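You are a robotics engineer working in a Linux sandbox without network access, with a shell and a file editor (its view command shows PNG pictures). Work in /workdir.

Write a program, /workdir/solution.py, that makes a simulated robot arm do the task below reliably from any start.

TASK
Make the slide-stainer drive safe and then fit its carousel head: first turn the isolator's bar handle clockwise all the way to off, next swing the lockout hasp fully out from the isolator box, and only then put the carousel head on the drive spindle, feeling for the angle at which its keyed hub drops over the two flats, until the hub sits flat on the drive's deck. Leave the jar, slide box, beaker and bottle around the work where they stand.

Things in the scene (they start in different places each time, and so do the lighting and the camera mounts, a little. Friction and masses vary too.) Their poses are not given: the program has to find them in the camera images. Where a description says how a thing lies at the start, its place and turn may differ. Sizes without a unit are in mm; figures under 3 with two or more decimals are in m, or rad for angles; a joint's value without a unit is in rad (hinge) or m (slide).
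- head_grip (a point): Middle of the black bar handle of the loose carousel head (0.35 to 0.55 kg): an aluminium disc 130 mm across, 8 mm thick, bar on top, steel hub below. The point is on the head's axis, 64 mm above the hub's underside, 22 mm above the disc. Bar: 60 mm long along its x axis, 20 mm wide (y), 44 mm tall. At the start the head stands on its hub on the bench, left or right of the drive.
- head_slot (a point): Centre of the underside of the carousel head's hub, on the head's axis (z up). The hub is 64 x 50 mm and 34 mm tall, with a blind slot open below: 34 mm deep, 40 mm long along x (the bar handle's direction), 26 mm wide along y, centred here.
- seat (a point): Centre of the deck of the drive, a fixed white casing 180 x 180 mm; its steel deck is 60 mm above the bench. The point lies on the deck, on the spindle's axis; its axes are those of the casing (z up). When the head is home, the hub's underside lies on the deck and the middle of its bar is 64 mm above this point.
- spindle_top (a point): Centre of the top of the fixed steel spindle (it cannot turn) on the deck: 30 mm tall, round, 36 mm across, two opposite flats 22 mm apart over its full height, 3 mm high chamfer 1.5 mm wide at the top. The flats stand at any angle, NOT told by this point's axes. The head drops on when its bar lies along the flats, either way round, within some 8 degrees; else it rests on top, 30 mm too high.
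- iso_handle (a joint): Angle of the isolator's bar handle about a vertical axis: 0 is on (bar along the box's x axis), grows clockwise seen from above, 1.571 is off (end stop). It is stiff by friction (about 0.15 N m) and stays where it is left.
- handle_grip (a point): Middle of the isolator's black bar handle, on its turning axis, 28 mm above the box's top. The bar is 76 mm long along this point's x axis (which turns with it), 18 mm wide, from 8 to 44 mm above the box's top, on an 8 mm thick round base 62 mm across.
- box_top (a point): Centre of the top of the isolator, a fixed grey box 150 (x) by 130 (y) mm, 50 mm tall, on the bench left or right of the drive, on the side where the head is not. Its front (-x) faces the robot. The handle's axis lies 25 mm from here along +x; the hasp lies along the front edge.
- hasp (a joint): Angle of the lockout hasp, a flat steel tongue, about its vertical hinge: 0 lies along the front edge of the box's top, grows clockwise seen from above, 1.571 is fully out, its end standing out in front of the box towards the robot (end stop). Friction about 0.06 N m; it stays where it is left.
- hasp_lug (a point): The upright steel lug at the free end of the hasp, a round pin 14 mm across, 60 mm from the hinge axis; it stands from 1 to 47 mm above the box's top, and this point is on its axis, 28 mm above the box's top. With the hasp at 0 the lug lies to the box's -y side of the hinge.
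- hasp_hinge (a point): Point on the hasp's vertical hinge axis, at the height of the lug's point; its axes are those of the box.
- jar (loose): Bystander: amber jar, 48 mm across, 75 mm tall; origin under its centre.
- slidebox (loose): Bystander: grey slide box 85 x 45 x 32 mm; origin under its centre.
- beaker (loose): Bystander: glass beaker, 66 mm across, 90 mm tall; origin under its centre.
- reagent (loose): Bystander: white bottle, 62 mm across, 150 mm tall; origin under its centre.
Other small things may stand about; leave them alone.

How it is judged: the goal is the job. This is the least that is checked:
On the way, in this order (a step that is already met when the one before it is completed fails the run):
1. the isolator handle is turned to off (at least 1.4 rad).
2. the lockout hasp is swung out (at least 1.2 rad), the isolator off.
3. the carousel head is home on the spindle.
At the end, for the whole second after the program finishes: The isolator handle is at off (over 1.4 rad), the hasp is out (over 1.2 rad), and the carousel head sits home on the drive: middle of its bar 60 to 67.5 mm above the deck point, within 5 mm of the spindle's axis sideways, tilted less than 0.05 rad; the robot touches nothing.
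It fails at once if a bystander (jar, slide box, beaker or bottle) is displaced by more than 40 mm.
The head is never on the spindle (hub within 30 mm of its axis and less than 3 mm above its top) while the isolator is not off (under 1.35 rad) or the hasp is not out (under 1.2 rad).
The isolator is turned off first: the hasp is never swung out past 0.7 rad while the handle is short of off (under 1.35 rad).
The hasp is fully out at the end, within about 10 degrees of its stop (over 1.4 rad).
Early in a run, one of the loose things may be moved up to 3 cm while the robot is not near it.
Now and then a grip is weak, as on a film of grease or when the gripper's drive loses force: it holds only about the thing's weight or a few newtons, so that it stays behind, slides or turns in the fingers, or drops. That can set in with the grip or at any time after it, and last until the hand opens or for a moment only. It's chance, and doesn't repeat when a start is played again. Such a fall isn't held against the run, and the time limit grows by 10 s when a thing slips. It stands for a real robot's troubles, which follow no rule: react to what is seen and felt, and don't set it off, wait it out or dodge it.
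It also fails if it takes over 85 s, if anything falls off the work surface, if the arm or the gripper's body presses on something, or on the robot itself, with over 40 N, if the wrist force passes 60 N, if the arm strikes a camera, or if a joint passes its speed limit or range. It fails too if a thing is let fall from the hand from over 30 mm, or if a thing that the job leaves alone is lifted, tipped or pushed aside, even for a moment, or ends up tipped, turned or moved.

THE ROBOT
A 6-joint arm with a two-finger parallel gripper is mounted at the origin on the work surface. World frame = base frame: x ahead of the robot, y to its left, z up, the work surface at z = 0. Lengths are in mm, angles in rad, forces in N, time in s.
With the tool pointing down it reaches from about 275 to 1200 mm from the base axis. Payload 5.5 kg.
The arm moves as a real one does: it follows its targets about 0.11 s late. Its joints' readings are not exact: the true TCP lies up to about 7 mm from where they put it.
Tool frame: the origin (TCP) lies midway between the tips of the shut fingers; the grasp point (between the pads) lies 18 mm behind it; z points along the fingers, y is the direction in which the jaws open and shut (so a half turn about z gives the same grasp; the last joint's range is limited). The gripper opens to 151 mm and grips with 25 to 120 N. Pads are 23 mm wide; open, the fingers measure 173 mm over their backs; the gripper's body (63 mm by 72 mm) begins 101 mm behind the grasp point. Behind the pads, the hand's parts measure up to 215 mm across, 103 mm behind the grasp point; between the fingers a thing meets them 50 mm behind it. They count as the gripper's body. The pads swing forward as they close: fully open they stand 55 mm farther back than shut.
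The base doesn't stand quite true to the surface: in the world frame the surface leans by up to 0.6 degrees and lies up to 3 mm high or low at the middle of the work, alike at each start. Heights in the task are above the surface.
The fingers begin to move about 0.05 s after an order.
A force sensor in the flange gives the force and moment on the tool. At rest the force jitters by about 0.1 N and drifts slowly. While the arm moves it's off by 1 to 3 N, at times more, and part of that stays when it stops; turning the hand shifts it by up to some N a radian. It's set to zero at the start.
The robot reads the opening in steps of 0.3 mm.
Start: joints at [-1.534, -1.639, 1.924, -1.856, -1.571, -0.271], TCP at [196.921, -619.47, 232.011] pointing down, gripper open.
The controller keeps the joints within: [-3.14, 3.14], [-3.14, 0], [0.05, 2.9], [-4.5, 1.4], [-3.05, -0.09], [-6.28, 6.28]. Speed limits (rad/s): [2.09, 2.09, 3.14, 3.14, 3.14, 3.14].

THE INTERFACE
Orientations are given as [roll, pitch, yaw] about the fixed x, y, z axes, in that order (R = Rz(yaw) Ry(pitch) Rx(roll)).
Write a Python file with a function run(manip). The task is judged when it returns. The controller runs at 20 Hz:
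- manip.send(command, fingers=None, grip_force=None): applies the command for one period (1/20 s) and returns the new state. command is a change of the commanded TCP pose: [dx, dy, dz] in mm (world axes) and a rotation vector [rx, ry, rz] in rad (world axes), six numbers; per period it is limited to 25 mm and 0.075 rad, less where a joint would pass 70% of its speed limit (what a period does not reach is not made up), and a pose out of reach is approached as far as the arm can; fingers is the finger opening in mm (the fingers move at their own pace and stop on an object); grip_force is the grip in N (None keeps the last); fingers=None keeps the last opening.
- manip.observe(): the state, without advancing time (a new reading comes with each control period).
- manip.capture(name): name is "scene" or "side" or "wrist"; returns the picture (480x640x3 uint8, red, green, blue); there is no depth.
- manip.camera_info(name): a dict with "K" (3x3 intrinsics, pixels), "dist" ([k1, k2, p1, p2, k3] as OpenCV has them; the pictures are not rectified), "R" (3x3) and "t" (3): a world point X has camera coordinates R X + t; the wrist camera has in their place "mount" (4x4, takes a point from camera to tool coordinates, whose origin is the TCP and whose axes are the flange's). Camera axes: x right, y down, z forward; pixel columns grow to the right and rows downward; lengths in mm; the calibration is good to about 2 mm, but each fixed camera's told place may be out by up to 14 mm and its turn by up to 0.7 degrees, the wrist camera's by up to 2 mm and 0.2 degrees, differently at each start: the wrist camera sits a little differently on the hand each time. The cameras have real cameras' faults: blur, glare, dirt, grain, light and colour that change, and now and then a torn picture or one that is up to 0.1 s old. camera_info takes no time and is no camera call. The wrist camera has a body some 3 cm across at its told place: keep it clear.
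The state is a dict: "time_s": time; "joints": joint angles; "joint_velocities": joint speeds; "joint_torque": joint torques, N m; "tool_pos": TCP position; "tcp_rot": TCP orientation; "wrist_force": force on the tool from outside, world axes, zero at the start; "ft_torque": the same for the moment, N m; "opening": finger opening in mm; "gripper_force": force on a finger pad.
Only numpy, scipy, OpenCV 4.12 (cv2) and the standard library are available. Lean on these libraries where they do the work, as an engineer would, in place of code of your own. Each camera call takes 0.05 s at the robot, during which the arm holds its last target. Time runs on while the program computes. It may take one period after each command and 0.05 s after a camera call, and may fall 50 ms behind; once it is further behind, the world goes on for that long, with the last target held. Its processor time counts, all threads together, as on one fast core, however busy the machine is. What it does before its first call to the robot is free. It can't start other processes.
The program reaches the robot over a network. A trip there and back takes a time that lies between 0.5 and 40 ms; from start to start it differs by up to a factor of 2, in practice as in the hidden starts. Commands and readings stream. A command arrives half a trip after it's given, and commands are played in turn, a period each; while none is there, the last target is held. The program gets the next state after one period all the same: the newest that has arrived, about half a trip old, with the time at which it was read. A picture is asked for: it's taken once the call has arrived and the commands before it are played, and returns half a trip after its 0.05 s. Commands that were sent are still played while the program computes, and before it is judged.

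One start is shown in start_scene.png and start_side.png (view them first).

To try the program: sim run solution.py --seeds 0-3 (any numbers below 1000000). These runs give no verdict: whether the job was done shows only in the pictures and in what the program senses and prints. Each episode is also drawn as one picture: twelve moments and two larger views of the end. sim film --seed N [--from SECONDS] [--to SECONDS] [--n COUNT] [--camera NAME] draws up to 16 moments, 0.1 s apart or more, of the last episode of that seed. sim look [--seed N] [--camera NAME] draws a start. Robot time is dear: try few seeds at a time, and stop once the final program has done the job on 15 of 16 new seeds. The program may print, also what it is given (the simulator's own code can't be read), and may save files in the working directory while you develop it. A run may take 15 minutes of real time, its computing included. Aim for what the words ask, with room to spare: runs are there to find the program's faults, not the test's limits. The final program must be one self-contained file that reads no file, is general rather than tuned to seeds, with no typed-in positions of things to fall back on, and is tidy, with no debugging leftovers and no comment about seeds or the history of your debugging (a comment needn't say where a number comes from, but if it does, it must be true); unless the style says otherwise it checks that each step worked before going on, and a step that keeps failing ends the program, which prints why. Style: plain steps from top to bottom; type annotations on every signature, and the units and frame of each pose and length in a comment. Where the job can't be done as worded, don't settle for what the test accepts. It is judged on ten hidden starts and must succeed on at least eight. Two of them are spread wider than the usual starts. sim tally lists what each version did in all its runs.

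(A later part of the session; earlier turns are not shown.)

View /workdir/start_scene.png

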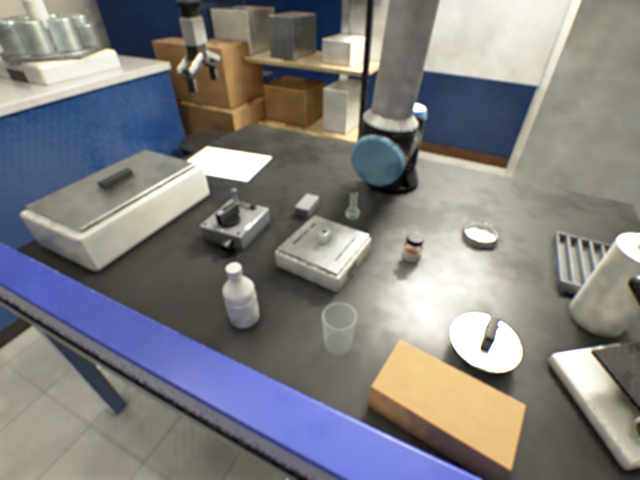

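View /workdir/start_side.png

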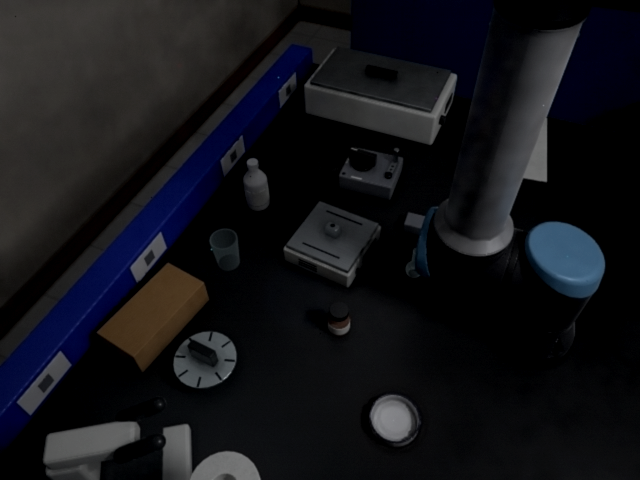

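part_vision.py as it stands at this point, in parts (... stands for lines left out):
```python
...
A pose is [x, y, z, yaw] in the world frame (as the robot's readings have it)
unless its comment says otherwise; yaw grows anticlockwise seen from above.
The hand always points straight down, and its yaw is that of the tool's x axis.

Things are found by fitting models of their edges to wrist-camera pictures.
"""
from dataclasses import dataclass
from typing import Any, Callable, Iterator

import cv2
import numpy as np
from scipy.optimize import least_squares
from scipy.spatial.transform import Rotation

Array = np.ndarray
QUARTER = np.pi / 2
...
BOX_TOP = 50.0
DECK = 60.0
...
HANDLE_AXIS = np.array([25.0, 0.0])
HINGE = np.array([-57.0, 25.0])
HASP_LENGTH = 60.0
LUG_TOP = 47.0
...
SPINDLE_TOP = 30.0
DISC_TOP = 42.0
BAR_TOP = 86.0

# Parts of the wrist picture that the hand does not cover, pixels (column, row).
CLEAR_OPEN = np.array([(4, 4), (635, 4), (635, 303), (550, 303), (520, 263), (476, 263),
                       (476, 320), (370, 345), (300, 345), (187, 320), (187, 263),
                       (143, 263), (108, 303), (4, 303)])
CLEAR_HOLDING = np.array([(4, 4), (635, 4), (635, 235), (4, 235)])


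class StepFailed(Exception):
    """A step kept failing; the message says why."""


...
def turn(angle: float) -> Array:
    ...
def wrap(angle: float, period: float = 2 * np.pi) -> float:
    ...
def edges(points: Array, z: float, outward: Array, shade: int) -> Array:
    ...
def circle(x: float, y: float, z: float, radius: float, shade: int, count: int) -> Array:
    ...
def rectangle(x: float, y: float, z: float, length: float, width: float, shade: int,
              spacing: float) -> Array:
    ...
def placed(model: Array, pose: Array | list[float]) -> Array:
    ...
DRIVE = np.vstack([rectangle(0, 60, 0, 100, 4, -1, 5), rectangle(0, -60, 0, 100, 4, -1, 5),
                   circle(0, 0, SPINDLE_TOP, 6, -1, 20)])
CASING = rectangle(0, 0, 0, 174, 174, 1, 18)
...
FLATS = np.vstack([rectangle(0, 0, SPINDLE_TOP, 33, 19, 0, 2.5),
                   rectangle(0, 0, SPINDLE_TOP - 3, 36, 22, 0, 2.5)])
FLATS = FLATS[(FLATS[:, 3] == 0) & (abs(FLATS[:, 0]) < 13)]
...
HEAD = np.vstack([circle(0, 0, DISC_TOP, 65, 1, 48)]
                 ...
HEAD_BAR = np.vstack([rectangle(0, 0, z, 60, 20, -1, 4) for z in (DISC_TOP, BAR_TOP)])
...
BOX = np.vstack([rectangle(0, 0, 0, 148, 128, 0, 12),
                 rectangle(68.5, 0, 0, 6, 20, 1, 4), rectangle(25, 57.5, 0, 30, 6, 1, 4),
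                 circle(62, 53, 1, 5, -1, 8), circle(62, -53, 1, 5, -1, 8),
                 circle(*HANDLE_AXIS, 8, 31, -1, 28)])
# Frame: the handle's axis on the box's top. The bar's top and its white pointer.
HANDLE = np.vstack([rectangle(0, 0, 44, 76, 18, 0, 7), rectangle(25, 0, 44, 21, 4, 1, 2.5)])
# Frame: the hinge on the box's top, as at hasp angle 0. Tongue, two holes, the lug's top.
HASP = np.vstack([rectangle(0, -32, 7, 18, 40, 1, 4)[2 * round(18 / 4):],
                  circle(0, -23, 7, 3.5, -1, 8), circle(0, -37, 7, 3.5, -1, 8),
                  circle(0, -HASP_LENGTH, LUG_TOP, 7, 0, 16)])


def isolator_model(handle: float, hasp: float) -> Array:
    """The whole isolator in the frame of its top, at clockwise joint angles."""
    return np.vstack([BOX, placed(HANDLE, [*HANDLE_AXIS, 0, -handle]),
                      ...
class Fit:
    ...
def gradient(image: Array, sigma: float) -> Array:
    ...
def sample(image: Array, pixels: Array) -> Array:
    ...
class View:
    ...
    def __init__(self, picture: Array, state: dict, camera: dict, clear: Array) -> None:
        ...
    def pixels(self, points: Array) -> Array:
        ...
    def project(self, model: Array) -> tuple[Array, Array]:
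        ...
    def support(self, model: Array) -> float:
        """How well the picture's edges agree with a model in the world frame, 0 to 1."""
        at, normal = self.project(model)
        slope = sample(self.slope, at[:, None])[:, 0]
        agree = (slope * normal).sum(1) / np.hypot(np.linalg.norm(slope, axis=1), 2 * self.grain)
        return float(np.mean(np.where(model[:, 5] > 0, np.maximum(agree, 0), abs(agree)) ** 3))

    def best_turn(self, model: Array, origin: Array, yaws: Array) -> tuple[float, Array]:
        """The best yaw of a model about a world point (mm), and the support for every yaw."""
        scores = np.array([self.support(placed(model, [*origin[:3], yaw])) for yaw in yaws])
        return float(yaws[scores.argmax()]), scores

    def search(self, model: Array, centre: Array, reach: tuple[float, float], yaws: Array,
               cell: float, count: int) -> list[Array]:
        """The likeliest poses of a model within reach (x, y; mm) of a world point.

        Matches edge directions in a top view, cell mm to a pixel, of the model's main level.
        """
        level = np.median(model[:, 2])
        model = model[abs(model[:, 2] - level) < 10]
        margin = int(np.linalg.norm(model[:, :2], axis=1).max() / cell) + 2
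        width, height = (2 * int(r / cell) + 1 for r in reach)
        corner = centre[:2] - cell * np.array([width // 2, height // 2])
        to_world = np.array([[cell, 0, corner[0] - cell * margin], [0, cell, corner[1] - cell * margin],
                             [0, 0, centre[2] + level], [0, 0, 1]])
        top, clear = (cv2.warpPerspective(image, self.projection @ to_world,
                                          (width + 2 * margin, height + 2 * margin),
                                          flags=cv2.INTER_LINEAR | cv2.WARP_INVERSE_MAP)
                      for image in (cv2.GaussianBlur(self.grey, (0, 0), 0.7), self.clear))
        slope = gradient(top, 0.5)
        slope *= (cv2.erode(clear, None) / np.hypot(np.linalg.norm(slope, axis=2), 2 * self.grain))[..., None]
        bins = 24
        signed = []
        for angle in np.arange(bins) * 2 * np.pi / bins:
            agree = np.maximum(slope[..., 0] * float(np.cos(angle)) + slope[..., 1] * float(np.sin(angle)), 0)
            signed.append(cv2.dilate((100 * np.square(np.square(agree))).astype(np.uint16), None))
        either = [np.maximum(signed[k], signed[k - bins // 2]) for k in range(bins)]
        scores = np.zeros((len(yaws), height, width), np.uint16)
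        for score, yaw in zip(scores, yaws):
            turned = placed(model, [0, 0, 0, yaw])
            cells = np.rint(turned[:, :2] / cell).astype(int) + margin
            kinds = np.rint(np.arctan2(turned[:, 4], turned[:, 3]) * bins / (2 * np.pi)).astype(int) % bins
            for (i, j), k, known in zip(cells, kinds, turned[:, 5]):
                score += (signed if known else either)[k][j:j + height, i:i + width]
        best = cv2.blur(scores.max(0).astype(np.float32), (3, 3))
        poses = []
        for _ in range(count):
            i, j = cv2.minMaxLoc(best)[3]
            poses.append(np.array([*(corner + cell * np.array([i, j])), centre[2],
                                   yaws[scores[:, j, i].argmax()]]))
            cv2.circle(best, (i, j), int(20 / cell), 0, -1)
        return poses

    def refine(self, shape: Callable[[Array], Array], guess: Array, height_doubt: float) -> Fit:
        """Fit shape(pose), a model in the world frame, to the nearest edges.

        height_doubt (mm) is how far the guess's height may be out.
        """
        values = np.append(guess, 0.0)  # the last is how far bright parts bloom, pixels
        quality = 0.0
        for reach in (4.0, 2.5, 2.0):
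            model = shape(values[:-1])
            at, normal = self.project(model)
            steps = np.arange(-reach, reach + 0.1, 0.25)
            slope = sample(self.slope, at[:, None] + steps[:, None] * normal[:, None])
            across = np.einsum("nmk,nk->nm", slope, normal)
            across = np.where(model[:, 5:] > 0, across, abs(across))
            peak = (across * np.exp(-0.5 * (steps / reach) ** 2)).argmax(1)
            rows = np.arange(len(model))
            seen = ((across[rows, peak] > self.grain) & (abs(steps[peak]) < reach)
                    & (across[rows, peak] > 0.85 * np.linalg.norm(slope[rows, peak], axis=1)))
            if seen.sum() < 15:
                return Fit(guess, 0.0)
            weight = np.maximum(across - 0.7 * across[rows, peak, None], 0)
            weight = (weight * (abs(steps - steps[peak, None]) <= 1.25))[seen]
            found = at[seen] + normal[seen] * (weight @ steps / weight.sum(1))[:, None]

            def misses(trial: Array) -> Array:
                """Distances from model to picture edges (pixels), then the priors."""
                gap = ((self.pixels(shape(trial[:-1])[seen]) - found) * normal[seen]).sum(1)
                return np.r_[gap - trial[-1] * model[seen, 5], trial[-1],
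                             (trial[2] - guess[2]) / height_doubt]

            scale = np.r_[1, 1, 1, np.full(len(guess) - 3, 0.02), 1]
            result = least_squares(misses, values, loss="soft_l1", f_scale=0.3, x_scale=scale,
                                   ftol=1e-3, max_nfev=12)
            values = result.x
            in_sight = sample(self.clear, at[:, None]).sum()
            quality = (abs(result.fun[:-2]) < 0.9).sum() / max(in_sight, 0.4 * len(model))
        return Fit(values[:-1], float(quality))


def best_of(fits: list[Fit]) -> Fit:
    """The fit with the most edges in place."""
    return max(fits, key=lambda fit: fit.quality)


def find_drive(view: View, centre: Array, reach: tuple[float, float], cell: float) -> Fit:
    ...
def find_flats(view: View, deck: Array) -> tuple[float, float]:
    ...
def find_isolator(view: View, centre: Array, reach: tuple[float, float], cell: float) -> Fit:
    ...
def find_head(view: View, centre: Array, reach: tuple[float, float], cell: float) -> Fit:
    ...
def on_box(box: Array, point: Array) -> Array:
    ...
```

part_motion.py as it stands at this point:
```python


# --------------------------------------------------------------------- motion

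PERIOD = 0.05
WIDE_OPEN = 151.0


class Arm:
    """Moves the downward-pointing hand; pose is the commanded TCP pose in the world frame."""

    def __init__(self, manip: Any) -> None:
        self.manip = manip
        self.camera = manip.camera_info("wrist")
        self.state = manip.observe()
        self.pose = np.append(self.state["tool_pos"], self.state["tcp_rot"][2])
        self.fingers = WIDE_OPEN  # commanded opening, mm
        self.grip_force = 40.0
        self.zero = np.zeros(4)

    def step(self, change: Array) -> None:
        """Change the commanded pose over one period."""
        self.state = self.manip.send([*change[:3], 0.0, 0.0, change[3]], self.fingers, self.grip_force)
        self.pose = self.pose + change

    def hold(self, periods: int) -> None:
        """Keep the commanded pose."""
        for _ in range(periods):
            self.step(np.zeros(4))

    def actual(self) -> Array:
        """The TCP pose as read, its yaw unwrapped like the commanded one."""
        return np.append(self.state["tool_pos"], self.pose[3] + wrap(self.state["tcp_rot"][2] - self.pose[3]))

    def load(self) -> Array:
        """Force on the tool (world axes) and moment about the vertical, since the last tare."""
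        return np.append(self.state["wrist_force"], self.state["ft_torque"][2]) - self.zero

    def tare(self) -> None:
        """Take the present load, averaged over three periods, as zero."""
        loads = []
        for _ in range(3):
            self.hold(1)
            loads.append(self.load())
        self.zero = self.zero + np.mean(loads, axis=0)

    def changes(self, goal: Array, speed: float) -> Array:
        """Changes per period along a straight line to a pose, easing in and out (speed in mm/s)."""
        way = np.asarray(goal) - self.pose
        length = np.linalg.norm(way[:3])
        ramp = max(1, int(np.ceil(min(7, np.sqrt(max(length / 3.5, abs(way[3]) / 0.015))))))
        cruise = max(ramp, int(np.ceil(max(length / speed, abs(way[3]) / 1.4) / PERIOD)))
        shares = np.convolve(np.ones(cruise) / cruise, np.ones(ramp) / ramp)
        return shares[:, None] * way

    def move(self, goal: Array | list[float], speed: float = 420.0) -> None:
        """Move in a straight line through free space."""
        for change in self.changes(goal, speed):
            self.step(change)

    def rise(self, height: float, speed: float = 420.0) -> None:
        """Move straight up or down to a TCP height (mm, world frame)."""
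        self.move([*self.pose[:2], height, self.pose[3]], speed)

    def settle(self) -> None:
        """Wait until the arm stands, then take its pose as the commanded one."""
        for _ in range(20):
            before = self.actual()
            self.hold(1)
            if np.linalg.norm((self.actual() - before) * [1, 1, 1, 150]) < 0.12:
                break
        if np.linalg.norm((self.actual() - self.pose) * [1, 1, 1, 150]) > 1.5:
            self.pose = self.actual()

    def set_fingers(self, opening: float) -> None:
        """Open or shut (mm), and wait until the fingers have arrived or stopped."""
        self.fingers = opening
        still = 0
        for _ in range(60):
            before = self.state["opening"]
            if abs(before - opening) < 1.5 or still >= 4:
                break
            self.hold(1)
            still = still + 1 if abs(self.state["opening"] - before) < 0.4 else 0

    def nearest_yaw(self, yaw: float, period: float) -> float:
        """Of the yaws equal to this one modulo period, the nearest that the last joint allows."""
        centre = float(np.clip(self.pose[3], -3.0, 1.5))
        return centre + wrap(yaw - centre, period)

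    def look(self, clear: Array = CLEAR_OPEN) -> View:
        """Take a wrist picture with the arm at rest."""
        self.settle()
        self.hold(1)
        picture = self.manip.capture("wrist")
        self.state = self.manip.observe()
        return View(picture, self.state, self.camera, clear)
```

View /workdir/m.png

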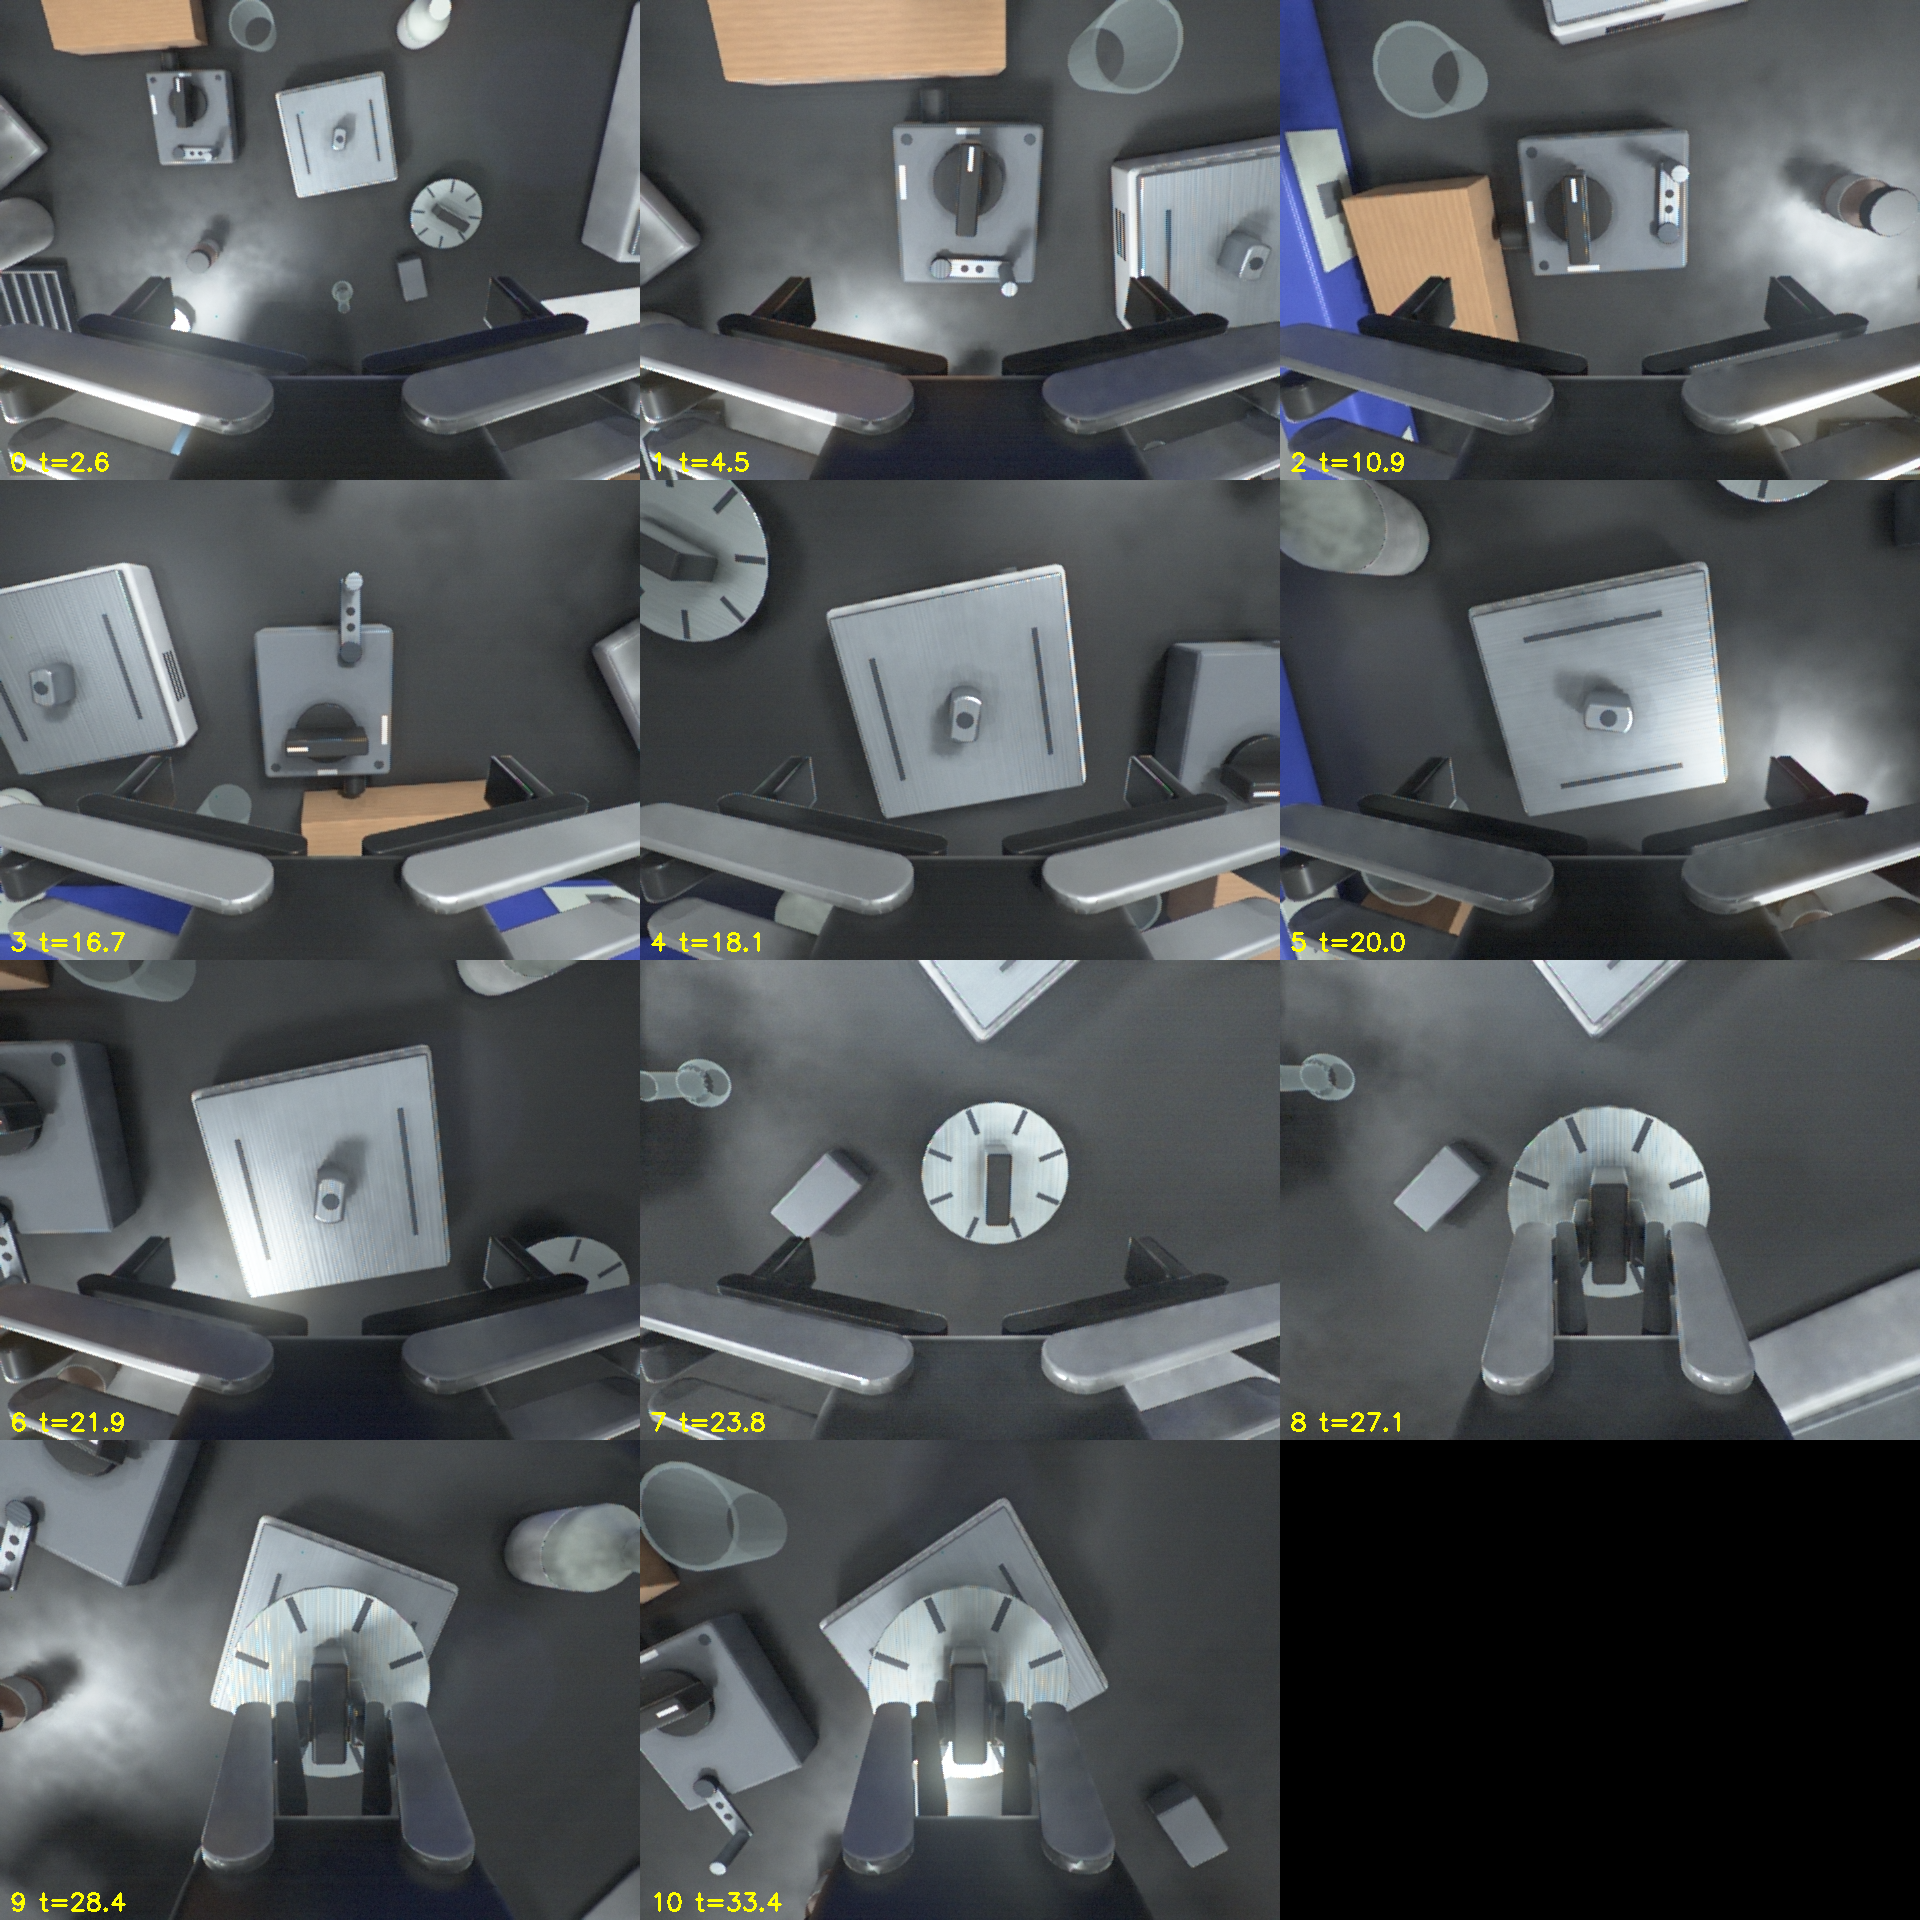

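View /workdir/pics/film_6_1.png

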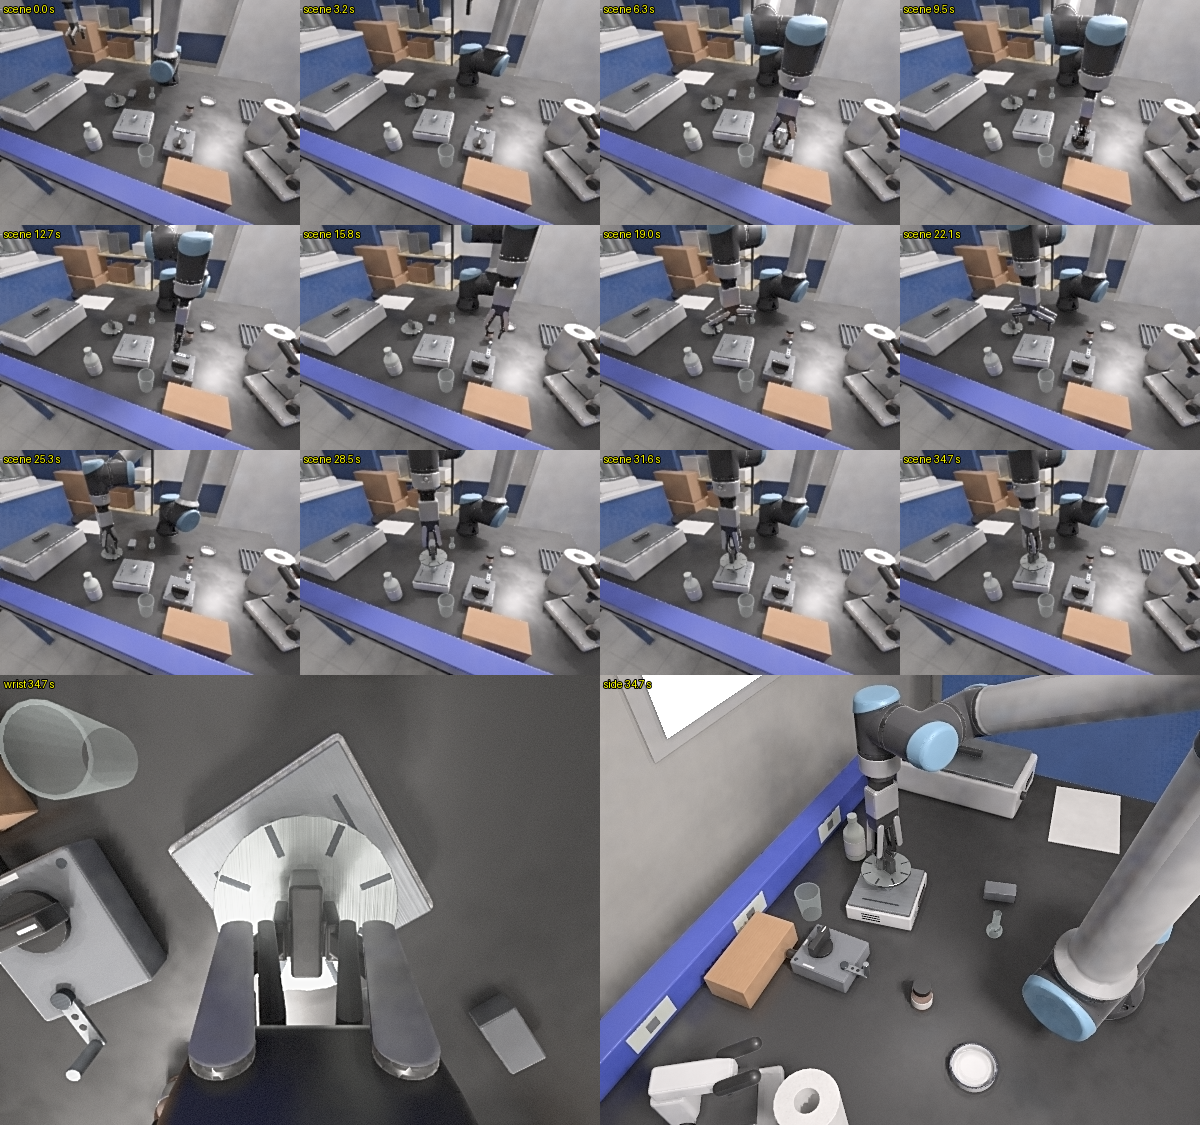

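```bash
cd /workdir; python3 - <<'E'
s=open('part_vision.py').read()
s=s[:s.index('def best_of(')]
s=s.replace("from typing import Any, Callable, Iterator","from typing import Any, Callable")
s=s.replace("CLEAR_HOLDING = np.array([(4, 4), (635, 4), (635, 235), (4, 235)])",
"""CLEAR_HOLDING = np.array([(4, 4), (635, 4), (635, 245), (358, 245), (358, 360), (298, 360),
                          (298, 245), (4, 245)])""")
s=s.replace("""                             (trial[2] - guess[2]) / height_doubt]""","""                             (trial[2] - guess[2]) / height_doubt, trial[4:-1] - guess[4:]]""")
s=s.replace("abs(result.fun[:-2]) < 0.9","abs(result.fun[:seen.sum()]) < 0.9")
s=s.replace("""HASP = np.vstack([rectangle(0, -32, 7, 18, 40, 1, 4)[2 * round(18 / 4):],
""","""TONGUE = rectangle(0, -32, 7, 18, 40, 1, 4)
HASP = np.vstack([TONGUE[TONGUE[:, 4] == 0],
""")
s+='''Finder = Callable[[View, Array, tuple[float, float], float], Array | None]


def best_of(fits: list[Fit], enough: float) -> Array | None:
    """The pose of the fit with the most edges in place, if that share is enough."""
    best = max(fits, key=lambda fit: fit.quality)
    return best.pose if best.quality >= enough else None


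def on_box(box: Array, point: Array) -> Array:
    """World position (mm) of a point (x, y; mm) on the isolator's top."""
    return np.append(box[:2] + turn(box[3]) @ point, box[2])


def find_drive(view: View, centre: Array, reach: tuple[float, float], cell: float) -> Array | None:
    """Pose of the deck's centre, within reach (mm) of a world point."""
    guesses = view.search(np.vstack([DRIVE, CASING]), centre, reach,
                          np.radians(np.arange(-90, 90, 4)), cell, 2)
    return best_of([view.refine(lambda pose: placed(DRIVE, pose), guess, 6) for guess in guesses], 0.6)


def find_isolator(view: View, centre: Array, reach: tuple[float, float], cell: float) -> Array | None:
    """Pose of the box's top, then the handle's and the hasp's angles, near a world point."""
    fits = []
    angles = np.arange(-0.1, 1.7, 0.04)
    for guess in view.search(BOX, centre, reach, np.radians(np.arange(-72, 73, 4)), cell, 2):
        box = view.refine(lambda pose: placed(BOX, pose), guess, 2).pose
        joints = [angles[view.supports(part, on_box(box, axis), box[3] - angles).argmax()]
                  for part, axis in ((HANDLE, HANDLE_AXIS), (HASP, HINGE))]
        fits.append(view.refine(lambda pose: placed(isolator_model(*pose[4:]), pose),
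                                np.r_[box, joints], 6))
    return best_of(fits, 0.45)


def find_head(view: View, centre: Array, reach: tuple[float, float], cell: float) -> Array | None:
    """Pose of the hub's underside, x along the bar, within reach (mm) of a world point."""
    guesses = view.search(HEAD, centre, reach, np.radians(np.arange(0, 45, 5)), cell, 2)
    head = best_of([view.refine(lambda pose: placed(HEAD, pose), guess, 6) for guess in guesses], 0.55)
    if head is not None:
        yaws = head[3] + np.arange(4) * np.pi / 4  # the ticks alone leave these four open
        head[3] = yaws[view.supports(HEAD_BAR, head, yaws).argmax()]
    return head
'''
a=s.index("    def best_turn(");b=s.index("    def search(")
s=s[:a]+'''    def supports(self, model: Array, origin: Array, yaws: Array) -> Array:
        """The support for a model set at a world point (mm), for each of the yaws."""
        return np.array([self.support(placed(model, [*origin[:3], yaw])) for yaw in yaws])

'''+s[b:]
open('part_vision.py','w').write(s)
E
cat > part_motion.py <<'E'


# --------------------------------------------------------------------- motion

PERIOD = 0.05
WIDE_OPEN = 151.0  # finger opening for pictures, mm
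AJAR = 46.0  # finger opening around a bar, mm
TRAVEL_HEIGHT = 195.0  # TCP height (mm, world frame) at which the fingers clear the clutter


class Arm:
    """Moves the downward-pointing hand; pose is the commanded TCP pose in the world frame."""

    def __init__(self, manip: Any) -> None:
        self.manip = manip
        self.camera = manip.camera_info("wrist")
        self.state = manip.observe()
        self.pose = np.append(self.state["tool_pos"], self.state["tcp_rot"][2])
        self.fingers = WIDE_OPEN  # commanded opening, mm
        self.grip_force = 40.0
        self.zero = np.zeros(4)

    def step(self, change: Array) -> None:
        """Change the commanded pose over one period."""
        self.state = self.manip.send([*change[:3], 0.0, 0.0, change[3]], self.fingers, self.grip_force)
        self.pose = self.pose + change

    def hold(self, periods: int) -> None:
        """Keep the commanded pose."""
        for _ in range(periods):
            self.step(np.zeros(4))

    def actual(self) -> Array:
        """The TCP pose as read, its yaw unwrapped like the commanded one."""
        yaw = self.pose[3] + wrap(self.state["tcp_rot"][2] - self.pose[3])
        return np.append(self.state["tool_pos"], yaw)

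    def load(self) -> Array:
        """Force on the tool (world axes) and moment about the vertical, since the last tare."""
        return np.append(self.state["wrist_force"], self.state["ft_torque"][2]) - self.zero

    def tare(self) -> None:
        """Come to rest and take the present load as zero."""
        self.settle()
        loads = []
        for _ in range(3):
            self.hold(1)
            loads.append(self.load())
        self.zero = self.zero + np.mean(loads, axis=0)

    def give(self) -> Array:
        """The change of pose for one period that yields to a force above the sensor's errors."""
        force = self.load()[:3]
        size = float(np.linalg.norm(force))
        return np.append(force / max(size, 1.0) * np.clip(0.02 * (size - 3.0), 0.0, 0.6), 0.0)

    def changes(self, goal: Array | list[float], speed: float) -> Array:
        """Changes per period along a straight line to a pose, easing in and out (speed in mm/s)."""
        way = np.asarray(goal) - self.pose
        length = np.linalg.norm(way[:3])
        ramp = int(np.clip(np.ceil(np.sqrt(max(length / 3.0, abs(way[3]) / 0.015))), 1, 8))
        cruise = max(ramp, int(np.ceil(max(length / speed, abs(way[3]) / 1.4) / PERIOD)))
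        return np.convolve(np.ones(cruise) / cruise, np.ones(ramp) / ramp)[:, None] * way

    def move(self, goal: Array | list[float], speed: float = 400.0) -> None:
        """Move in a straight line through free space."""
        for change in self.changes(goal, speed):
            self.step(change)

    def move_to_height(self, height: float) -> None:
        """Move straight up or down to a TCP height (mm, world frame)."""
        self.move([*self.pose[:2], height, self.pose[3]])

    def descend(self, height: float, speed: float = 35.0) -> bool:
        """Go slowly down to a TCP height (mm, world frame); False if something is in the way."""
        self.tare()
        for change in self.changes([*self.pose[:2], height, self.pose[3]], speed):
            self.step(change)
            if self.load()[2] > 8.0:
                self.step(self.actual() - self.pose + [0, 0, 1, 0])
                return False
        return True

    def settle(self) -> None:
        """Wait until the arm stands; if it fell short of the command, count on from there."""
        weights = [1, 1, 1, 150]  # yaw as mm at 150 mm from the axis
        for _ in range(20):
            before = self.actual()
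            self.hold(1)
            if np.linalg.norm((self.actual() - before) * weights) < 0.12:
                break
        if np.linalg.norm((self.actual() - self.pose) * weights) > 2.0:
            self.pose = self.actual()

    def set_fingers(self, opening: float) -> None:
        """Open or shut (mm), yielding to any push, until the fingers have arrived or stopped."""
        gripping = opening == 0
        self.fingers = opening
        still = 0
        for _ in range(60):
            before = self.state["opening"]
            if abs(before - opening) < 1.5 or still >= 5:
                break
            self.step(self.give() if gripping else np.zeros(4))
            still = still + 1 if abs(self.state["opening"] - before) < 0.4 else 0

    def grip(self, force: float, width: float) -> bool:
        """Shut the fingers with a force (N); True if they stop on a bar of this width (mm)."""
        self.tare()
        self.grip_force = force
        self.set_fingers(0.0)
        return self.holds(width)

    def holds(self, width: float) -> bool:
        """Whether the fingers stand on a bar of this width (mm); the pads give a little."""
        return width - 5.0 < self.state["opening"] < width + 3.0

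    def withdraw(self, opening: float = AJAR) -> None:
        """Let go by opening this far (mm), rise clear, and open wide for pictures."""
        self.set_fingers(opening)
        self.move_to_height(max(TRAVEL_HEIGHT, self.pose[2]))
        self.set_fingers(WIDE_OPEN)

    def nearest_yaw(self, yaw: float) -> float:
        """This yaw, give or take half turns: the nearest that is well within the last joint's range."""
        centre = float(np.clip(self.pose[3], -2.5, 2.5))
        return centre + wrap(yaw - centre, np.pi)

    def look(self, clear: Array = CLEAR_OPEN) -> View:
        """Take a wrist picture with the arm at rest."""
        self.settle()
        self.hold(1)
        picture = self.manip.capture("wrist")
        self.state = self.manip.observe()
        return View(picture, self.state, self.camera, clear)
E
cat > part_task.py <<'E'


# -------------------------------------------------------------------- looking

# TCP poses (world frame) from which the bench in front of the robot is surveyed.
SURVEY_POSES = ([540, 0, 500, 0], [500, 220, 450, 0], [500, -220, 450, 0], [640, 0, 420, 0])


def survey(arm: Arm, wanted: dict[str, tuple[Finder, float]]) -> dict[str, Array]:
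    """Rough poses of things, each given as its finder and its height above the bench (mm)."""
    found = {}
    for pose in SURVEY_POSES:
        arm.move(pose)
        view = arm.look()
        for name, (finder, height) in wanted.items():
            if name not in found:
                seen = finder(view, np.array([pose[0], pose[1], height]), (250, 540), 2.5)
                if seen is not None:
                    found[name] = seen
        if len(found) == len(wanted):
            return found
    raise StepFailed("could not find the " + " or the ".join(wanted.keys() - found.keys()))


def measure(arm: Arm, finder: Finder, near: Array, reach: float, clear: Array = CLEAR_OPEN) -> Array | None:
    """A pose within reach (mm) of a world point on which two pictures from here agree."""
    earlier = []
    for attempt in range(4):
        pose = finder(arm.look(clear), near[:3], (reach, reach), 1.5)
        if pose is None:
            if attempt > len(earlier):
                break
            continue
        for other in earlier:
            gap = other - pose
            gap[3] = wrap(gap[3], np.pi)
            if np.hypot(*gap[:2]) < 1.5 and abs(gap[2]) < 4 and abs(gap[3:]).max() < 0.08:
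                return pose + gap / 2
        earlier.append(pose)
    return None


def inspect(arm: Arm, name: str, finder: Finder, near: Array, viewpoint: list[float]) -> Array:
    """Measure a thing near a world point from a TCP pose, or from others if glare spoils that."""
    opposite = -np.copysign(np.pi, viewpoint[3])
    for shift in ([0, 0, 0, 0], [0, 0, 0, opposite], [0, 0, 80, opposite / 2], [-60, 0, 120, 0]):
        arm.move(np.add(viewpoint, shift))
        pose = measure(arm, finder, near, 50)
        if pose is not None:
            return pose
    raise StepFailed(f"could not get a clear close view of the {name}")


def inspect_isolator(arm: Arm, box: Array, yaw: float) -> Array:
    """Pose of the box's top, then the handle's and the hasp's angles, seen at this hand yaw."""
    above = on_box(box, np.array([-15.0, 0.0]))[:2] - turn(yaw) @ [10, 0]
    return inspect(arm, "isolator", find_isolator, box, [*above, TRAVEL_HEIGHT, yaw])


# ---------------------------------------------------------------------- steps

AT_STOP = 1.49  # a handle or hasp seen past this angle is at its stop (1.571)
GRIP_HEIGHT = DISC_TOP + 9.0  # TCP above the hub's underside when the head is held, mm
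CARRY_HEIGHT = 124.0  # hub above the bench, mm: the disc passes over the 150 mm bottle
BAR_WIDTH = 20.0  # of the head's bar, mm


def turn_handle(arm: Arm, box: Array) -> None:
    """Grip the isolator's bar and turn it clockwise until the end stop is felt."""
    axis = on_box(box, HANDLE_AXIS)
    arm.fingers = AJAR
    arm.move([*axis[:2], TRAVEL_HEIGHT, box[3] - box[4]])
    arm.set_fingers(AJAR)
    arm.move_to_height(box[2] + 52)
    if arm.descend(box[2] + 18) and arm.grip(35.0, 18.0):
        while (angle := box[3] - arm.pose[3]) < QUARTER + 0.2:
            arm.step(arm.give() - [0, 0, 0, 0.045 if angle < QUARTER - 0.13 else 0.008])
            if arm.load()[3] > (0.45 if angle > QUARTER - 0.1 else 1.5) or np.linalg.norm(arm.load()[:3]) > 35:
                break
        arm.step(np.array([0, 0, 0, arm.actual()[3] - arm.pose[3]]))
    arm.withdraw()


def swing_hasp(arm: Arm, box: Array) -> None:
    """Take the lug between the pads and lead it round the hinge until the end stop is felt."""
    hinge = on_box(box, HINGE)

    def at_lug(angle: float) -> Array:
        """TCP pose at the lug, jaws along its path, fingertips above the 75 mm jar."""
        yaw = box[3] - angle - QUARTER
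        return np.r_[hinge[:2] + turn(yaw) @ [HASP_LENGTH, 0], box[2] + 31, yaw]

    angle = box[5]
    arm.fingers = 32.0
    arm.move([*at_lug(angle)[:2], TRAVEL_HEIGHT, at_lug(angle)[3]])
    arm.set_fingers(32.0)
    arm.move_to_height(box[2] + LUG_TOP + 8)
    if arm.descend(at_lug(angle)[2]):
        arm.set_fingers(17.0)  # a little play, so that the stiff arm does not fight the hinge
        arm.tare()
        while angle < QUARTER + 0.25:
            angle += 0.045 if angle < QUARTER - 0.13 else 0.01
            arm.step(at_lug(angle) - arm.pose)
            resistance = arm.load()[:2] @ turn(arm.pose[3]) @ [0, 1]
            if resistance > (7.0 if angle > QUARTER - 0.1 else 15.0):
                break
        arm.step(at_lug(angle - 0.03) - arm.pose)
    arm.withdraw(32.0)


def drive_to_stop(arm: Arm, box: Array, joint: int, name: str, action: Callable[[Arm, Array], None]) -> Array:
    """Repeat an action until the isolator's joint (its index in box) is seen at its stop."""
    for _ in range(4):
        action(arm, box)
        box = inspect_isolator(arm, box, arm.pose[3])
        if box[joint] > AT_STOP:
            return box
        print(f"the {name} is only at {box[joint]:.2f} rad")
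    raise StepFailed(f"the {name} does not reach its stop")


def inspect_spindle(arm: Arm, deck: Array) -> Array:
    """Pose of the deck's centre, with the yaw at which the spindle's flats appear to lie.

    The last look is taken at the hand yaw with which the head will go on, so that the
    camera's mounting error is the same for the spindle as for the head in the hand.
    """
    yaws = np.radians(np.arange(-90, 90, 1.5))
    scores = np.zeros(len(yaws))
    yaw = arm.pose[3]
    for _ in range(3):
        deck = inspect(arm, "drive", find_drive, deck, [*deck[:2], deck[2] + 65, yaw])
        scores += arm.look().supports(FLATS, deck, yaws)
        yaw = arm.nearest_yaw(yaws[scores.argmax()])
        if abs(yaw - arm.pose[3]) < 0.2:
            break
    arm.move_to_height(TRAVEL_HEIGHT)
    return np.append(deck[:3], yaw)


def find_head_anywhere(view: View, centre: Array, reach: tuple[float, float], cell: float) -> Array | None:
    """As find_head, trying the given height first, then the bench, the deck and the spindle's top."""
    for height in (centre[2], 0.0, DECK, DECK + SPINDLE_TOP):
        head = find_head(view, np.append(centre[:2], height), reach, cell)
        if head is not None:
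            return head
    return None


def inspect_head(arm: Arm, near: Array, seat: Array) -> Array:
    """Pose of the head's hub near a world pose, seen from the drive's side of it."""
    inward = seat[:2] - near[:2]
    above = near[:2] + inward * 35 / max(35, np.linalg.norm(inward))
    return inspect(arm, "head", find_head_anywhere, near, [*above, TRAVEL_HEIGHT, arm.nearest_yaw(near[3])])


def head_in_hand(arm: Arm) -> Array | None:
    """Pose of the held hub from the TCP (x along the hand's x axis, z up); None if it has slipped."""
    if not arm.holds(BAR_WIDTH):
        return None
    head = measure(arm, find_head, arm.pose[:3] - [0, 0, GRIP_HEIGHT], 12, CLEAR_HOLDING)
    if head is None:
        return None
    gap = head - arm.actual()
    if abs(gap[2] + GRIP_HEIGHT) > 8:
        return None
    return np.r_[turn(-arm.pose[3]) @ gap[:2], gap[2], wrap(gap[3], np.pi / 4)]


def pick_up(arm: Arm, head: Array, seat: Array) -> Array | None:
    """Lift the head by its bar; its pose in the hand, or None if it was left or put back."""
    yaw = arm.nearest_yaw(head[3])
    arm.set_fingers(AJAR)
    arm.move([*head[:2], TRAVEL_HEIGHT, yaw])
    arm.move_to_height(head[2] + BAR_TOP + 8)
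    if not (arm.descend(head[2] + GRIP_HEIGHT, 45.0) and arm.grip(80.0, BAR_WIDTH)):
        return None
    arm.move_to_height(head[2] + GRIP_HEIGHT + 12)
    held = head_in_hand(arm)
    if held is None:
        arm.descend(head[2] + GRIP_HEIGHT, 15.0)
    return held


def carry(arm: Arm, seat: Array, held: Array) -> bool:
    """Bring the hub to just above the spindle; False as soon as the head is lost."""
    height = seat[2] - DECK + CARRY_HEIGHT - held[2]
    above = seat[:2] - turn(seat[3]) @ held[:2]
    for goal in ([*arm.pose[:2], height, arm.pose[3]], [*above, height, seat[3]],
                 [*above, seat[2] + SPINDLE_TOP + 6 - held[2], seat[3]]):
        for change in arm.changes(goal, 300.0):
            arm.step(change)
            if not arm.holds(BAR_WIDTH):
                return False
    return True


def feel_onto_spindle(arm: Arm, seat: Array, held: Array) -> bool:
    """Lower the head; while it rests on the spindle, turn it until it drops. True at the deck."""
    press = 6.0  # N
    start = seat[3]
    towards = -np.copysign(1.0, start)  # the way in which the last joint has more room
    stops = [start - 0.3 * towards, start + (np.pi + 0.1) * towards]  # yaws to sweep to
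    arm.tare()
    for _ in range(int(20 / PERIOD)):
        if not arm.holds(BAR_WIDTH):
            return False
        load = arm.load()
        height = arm.actual()[2] + held[2] - seat[2]  # hub above the deck, mm
        resting = load[2] > press / 2
        if height < -5 or (height < 6 and load[2] > press - 1):
            arm.step(np.array([0, 0, 0.3, 0]))
            return True
        change = arm.give() * [1, 1, 0, 0]
        free_speed = 1.2 if 9 < height < SPINDLE_TOP - 6 else 0.5  # mm per period
        change[2] = 0.025 * (load[2] - press) if resting else -free_speed
        if height < SPINDLE_TOP - 6:
            change[3] = np.clip(0.03 * load[3], -0.01, 0.01)  # the flats guide the hub
        elif resting:
            way = np.sign(stops[0] - arm.pose[3])
            change[3] = 0.02 * way
            if abs(stops[0] - arm.pose[3]) < 0.02 or load[3] * way < -0.35:
                stops.pop(0)
                if not stops:
                    return False
        arm.step(change)
    return False


def is_home(head: Array, seat: Array) -> bool:
    """Whether a hub seen at this pose sits on the deck, around the spindle."""
    return bool(np.hypot(*(head - seat)[:2]) < 6 and abs(head[2] - seat[2]) < 8)


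def fit_head(arm: Arm, head: Array, seat: Array) -> None:
    """Put the head on the spindle, taking it afresh from wherever it is after a slip."""
    head = inspect_head(arm, head, seat)
    for _ in range(4):
        held = pick_up(arm, head, seat)
        if held is None:
            print("the grip on the head did not hold")
        elif not carry(arm, seat, held):
            print("the head slipped out on the way")
        elif not feel_onto_spindle(arm, seat, held):
            print("the head did not go down over the spindle")
        let_go = arm.actual() - [0, 0, GRIP_HEIGHT, 0]
        arm.withdraw()
        head = measure(arm, find_head_anywhere, let_go, 120)
        if head is None:
            head = survey(arm, {"head": (find_head_anywhere, 0.0)})["head"]
        if not is_home(head, seat):
            head = inspect_head(arm, head, seat)
        if is_home(head, seat):
            return
    raise StepFailed("the head does not get home on the spindle")


def run(manip: Any) -> None:
    """Isolator off, hasp out, head home; each is checked before the next begins."""
    cv2.setNumThreads(1)
    arm = Arm(manip)
    try:
        rough = survey(arm, {"isolator": (find_isolator, BOX_TOP), "drive": (find_drive, DECK),
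                             "head": (find_head, 0.0)})
        box = inspect_isolator(arm, rough["isolator"], rough["isolator"][3])
        box = drive_to_stop(arm, box, 4, "isolator handle", turn_handle)
        print(f"isolator off: handle seen at {box[4]:.2f} rad")
        box = drive_to_stop(arm, box, 5, "hasp", swing_hasp)
        if box[4] < AT_STOP:
            raise StepFailed("the isolator handle is no longer at off")
        print(f"hasp out: seen at {box[5]:.2f} rad")
        seat = inspect_spindle(arm, rough["drive"])
        fit_head(arm, rough["head"], seat)
        print(f"head home after {arm.state['time_s']:.1f} s")
    except StepFailed as failure:
        print(f"stopped: {failure}")
E
cat >> dbg.py <<'E'
_T=[None]
_init=Arm.__init__
def _i(s,m): _init(s,m);_T[0]=s
Arm.__init__=_i
_bo=best_of;_Q=[]
def best_of(f,e):
    _Q.append(round(max(x.quality for x in f),2)); return _bo(f,e)
def _w(n):
    f=globals()[n]
    def g(*a,**k):
        r=f(*a,**k); x=''
        if n=='feel_onto_spindle': x=f"end {_T[0].actual()+[0,0,a[2][2],0]-a[1]} load {_T[0].load()}"
        print(f"[{_T[0].state['time_s']:.1f}]",n,a[1].__name__ if n=='measure' else '',r,_Q or '',x); _Q.clear(); return r
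    globals()[n]=g
for _n in 'survey measure inspect_spindle head_in_hand carry feel_onto_spindle'.split(): _w(_n)
E
cat > b.sh <<'E'
cat part_vision.py part_motion.py part_task.py > solution.py; cat solution.py dbg.py > dev.py
E
sh b.sh; sim run dev.py --seeds 2-5
```

```text
seed 2: ran (42.63 s, 0.71 s of it while the program computed)
  peaks (forces smoothed over 0.04 s; joint_speed as a share of its limit): {'wrist_N': 16.15, 'joint_speed': 0.43}
  printed:
    [2.7] survey  {'isolator': array([ 602.03, -325.32,   52.2 ,   -0.17,    0.12,    0.03]), 'drive': array([550.94, -39.11,  58.41,  -0.16]), 'head': array([429.22, 217.49,   8.24,   1.59])} [0.73, 0.89, 0.91] 
    [5.0] measure find_isolator [ 601.31 -328.19   48.57   -0.17    0.1     0.04] [0.69, 0.7] 
    [14.1] measure find_isolator [ 601.61 -325.79   47.72   -0.17    1.58    0.04] [0.59, 0.58] 
    isolator off: handle seen at 1.58 rad
    [22.5] measure find_isolator [ 602.83 -326.64   50.08   -0.17    1.56    1.57] [0.58, 0.58] 
    hasp out: seen at 1.57 rad
    [24.2] measure find_drive [552.1  -37.24  58.44  -0.15] [0.99, 0.98] 
    [26.6] measure find_drive [549.97 -36.78  58.29  -0.15] [0.97, 0.95] 
    [27.2] inspect_spindle  [549.97 -36.78  58.29  -1.52]  
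    [28.8] measure find_head_anywhere [439.25 234.55  -3.25   1.59] [0.97, 0.97] 
    [33.8] measure find_head [438.24 234.18   7.82   1.59] [0.89, 0.89] 
    [33.8] head_in_hand  [  0.26  -0.49 -51.56  -0.  ]  
    [36.2] carry  True  
    [39.4] feel_onto_spindle  True  end [ 0.51  0.23 -0.03  0.  ] load [-2.    0.23 13.21  0.01]
    [41.3] measure find_head_anywhere [549.46 -36.51  56.9    1.63] [0.88, 0.88] 
    head home after 41.3 s
    saved 46fdc t 41.3333
seed 3: ran (43.49 s, 0.62 s of it while the program computed)
  peaks (forces smoothed over 0.04 s; joint_speed as a share of its limit): {'wrist_N': 11.34, 'joint_speed': 0.43}
  printed:
    [2.7] survey  {'isolator': array([ 587.59, -356.1 ,   51.68,    0.01,    0.11,    0.1 ]), 'drive': array([518.58, -70.97,  58.83,   0.04]), 'head': array([534.24, 292.7 ,   9.37,   2.31])} [0.8, 0.95, 0.91] 
    [5.0] measure find_isolator [ 586.63 -360.06   50.59    0.01    0.1     0.1 ] [0.77, 0.75] 
    [14.1] measure find_isolator [ 586.27 -360.32   49.58    0.01    1.59    0.11] [0.58, 0.56] 
    isolator off: handle seen at 1.59 rad
    [22.7] measure find_isolator [ 585.58 -360.29   50.82    0.02    1.58    1.57] [0.59, 0.58] 
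    hasp out: seen at 1.57 rad
    [24.4] measure find_drive [516.85 -71.99  59.64   0.04] [0.99, 0.99] 
    [27.1] measure find_drive [517.23 -72.34  59.14   0.04] [1.0, 1.0] 
    [27.7] inspect_spindle  [517.23 -72.34  59.14  -1.02]  
    [29.4] measure find_head_anywhere [552.94 289.01  -1.55   2.31] [0.99, 0.99] 
    [34.4] measure find_head [552.17 288.57   9.6    2.31] [0.9, 0.9] 
    [34.4] head_in_hand  [  0.13  -0.31 -51.46   0.  ]  
    [37.1] carry  True  
    [40.2] feel_onto_spindle  True  end [ 0.22  0.27 -0.05 -0.  ] load [-2.75  0.86 12.84  0.02]
    [42.1] measure find_head_anywhere [517.2  -71.95  58.1    2.12] [0.92, 0.92] 
    head home after 42.1 s
    saved 9e307 t 42.1917
seed 4: ran (43.2 s, 0.72 s of it while the program computed)
  peaks (forces smoothed over 0.04 s; joint_speed as a share of its limit): {'wrist_N': 17.35, 'joint_speed': 0.44}
  printed:
    [2.7] survey  {'isolator': array([552.62, 325.2 ,  50.5 ,   0.  ,   0.12,   0.01]), 'drive': array([539.22,   6.27,  56.86,  -0.16]), 'head': array([ 649.47, -201.45,    5.93,    2.22])} [0.74, 0.93, 0.92] 
    [5.1] measure find_isolator [551.68 328.32  44.63  -0.     0.15   0.  ] [0.75, 0.75] 
    [14.1] measure find_isolator [550.93 327.77  45.55  -0.     1.59   0.  ] [0.63, 0.62] 
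    isolator off: handle seen at 1.59 rad
    [23.0] measure find_isolator [551.16 328.36  43.73  -0.     1.57   1.56] [0.68, 0.69] 
    hasp out: seen at 1.56 rad
    [24.8] measure find_drive [537.62   5.95  56.48  -0.16] [0.99, 0.99] 
    [27.4] measure find_drive [537.88   5.36  56.51  -0.16] [1.0, 1.0] 
    [28.0] inspect_spindle  [537.88   5.36  56.51  -1.18]  
    [29.4] measure find_head_anywhere [ 666.52 -214.11   -1.77    2.22] [1.0, 1.0] 
    [34.5] measure find_head [ 665.77 -213.96    9.29    2.23] [0.94, 0.94] 
    [34.5] head_in_hand  [ -0.15  -0.32 -51.59   0.  ]  
    [36.8] carry  True  
    [39.9] feel_onto_spindle  True  end [ 0.39 -0.07 -0.06  0.  ] load [-2.27  0.23 11.91  0.03]
    [41.8] measure find_head_anywhere [538.08   5.56  55.99   1.97] [0.97, 0.95] 
    head home after 41.8 s
    saved 7247b t 41.9
seed 5: ran (53.99 s, 0.76 s of it while the program computed)
  peaks (forces smoothed over 0.04 s; joint_speed as a share of its limit): {'wrist_N': 14.57, 'joint_speed': 0.44}
  printed:
    [4.4] survey  {'isolator': array([ 516.04, -182.09,   46.43,   -0.13,    0.09,    0.09]), 'drive': array([518.85, 139.33,  57.28,  -0.08]), 'head': array([391.75, 452.68,   8.94,   1.83])} [0.8, 0.89, 0.49, 0.71] 
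    [6.6] measure find_isolator [ 515.01 -183.61   45.62   -0.13    0.07    0.11] [0.71, 0.71] 
    [15.6] measure find_isolator [ 512.52 -183.52   44.69   -0.13    1.58    0.1 ] [0.57, 0.57] 
    isolator off: handle seen at 1.58 rad
    [24.2] measure find_isolator [ 512.24 -181.48   46.1    -0.13    1.58    1.56] [0.56, 0.56] 
    hasp out: seen at 1.56 rad
    [26.0] measure find_drive [514.36 141.35  56.8   -0.08] [1.0, 1.0] 
    [28.4] measure find_drive [515.05 138.48  57.05  -0.07] [0.99, 0.99] 
    [29.0] inspect_spindle  [515.05 138.48  57.05  -1.47]  
    [30.7] measure find_head_anywhere [357.93 468.34  -5.3    1.84] [0.97, 0.97] 
    [35.8] measure find_head [357.42 467.72  -5.1    1.84] [0.83, 0.83] 
    [35.8] head_in_hand  None  
    the grip on the head did not hold
    [39.0] measure find_head_anywhere [357.41 468.32  -5.66   1.84] [1.0, 1.0] 
    [40.0] measure find_head_anywhere [357.61 468.16  -5.3    1.84] [0.99, 1.0] 
    [44.8] measure find_head [356.81 467.37   5.8    1.84] [0.88, 0.88] 
    [44.8] head_in_hand  [  0.43  -0.62 -51.56   0.  ]  
    [47.5] carry  True  
    [50.7] feel_onto_spindle  True  end [ 0.91  0.48 -0.77 -0.01] load [-2.99  0.13 15.65 -0.  ]
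    [52.6] measure find_head_anywhere [514.98 138.71  55.47   1.67] [0.89, 0.89] 
    head home after 52.6 s
    saved 42045 t 52.6917
seed 2 drawn, picture: /workdir/pics/film_10_2.png
seed 3 drawn, picture: /workdir/pics/film_10_3.png
seed 4 drawn, picture: /workdir/pics/film_10_4.png
seed 5 drawn, picture: /workdir/pics/film_10_5.png
4 run
```

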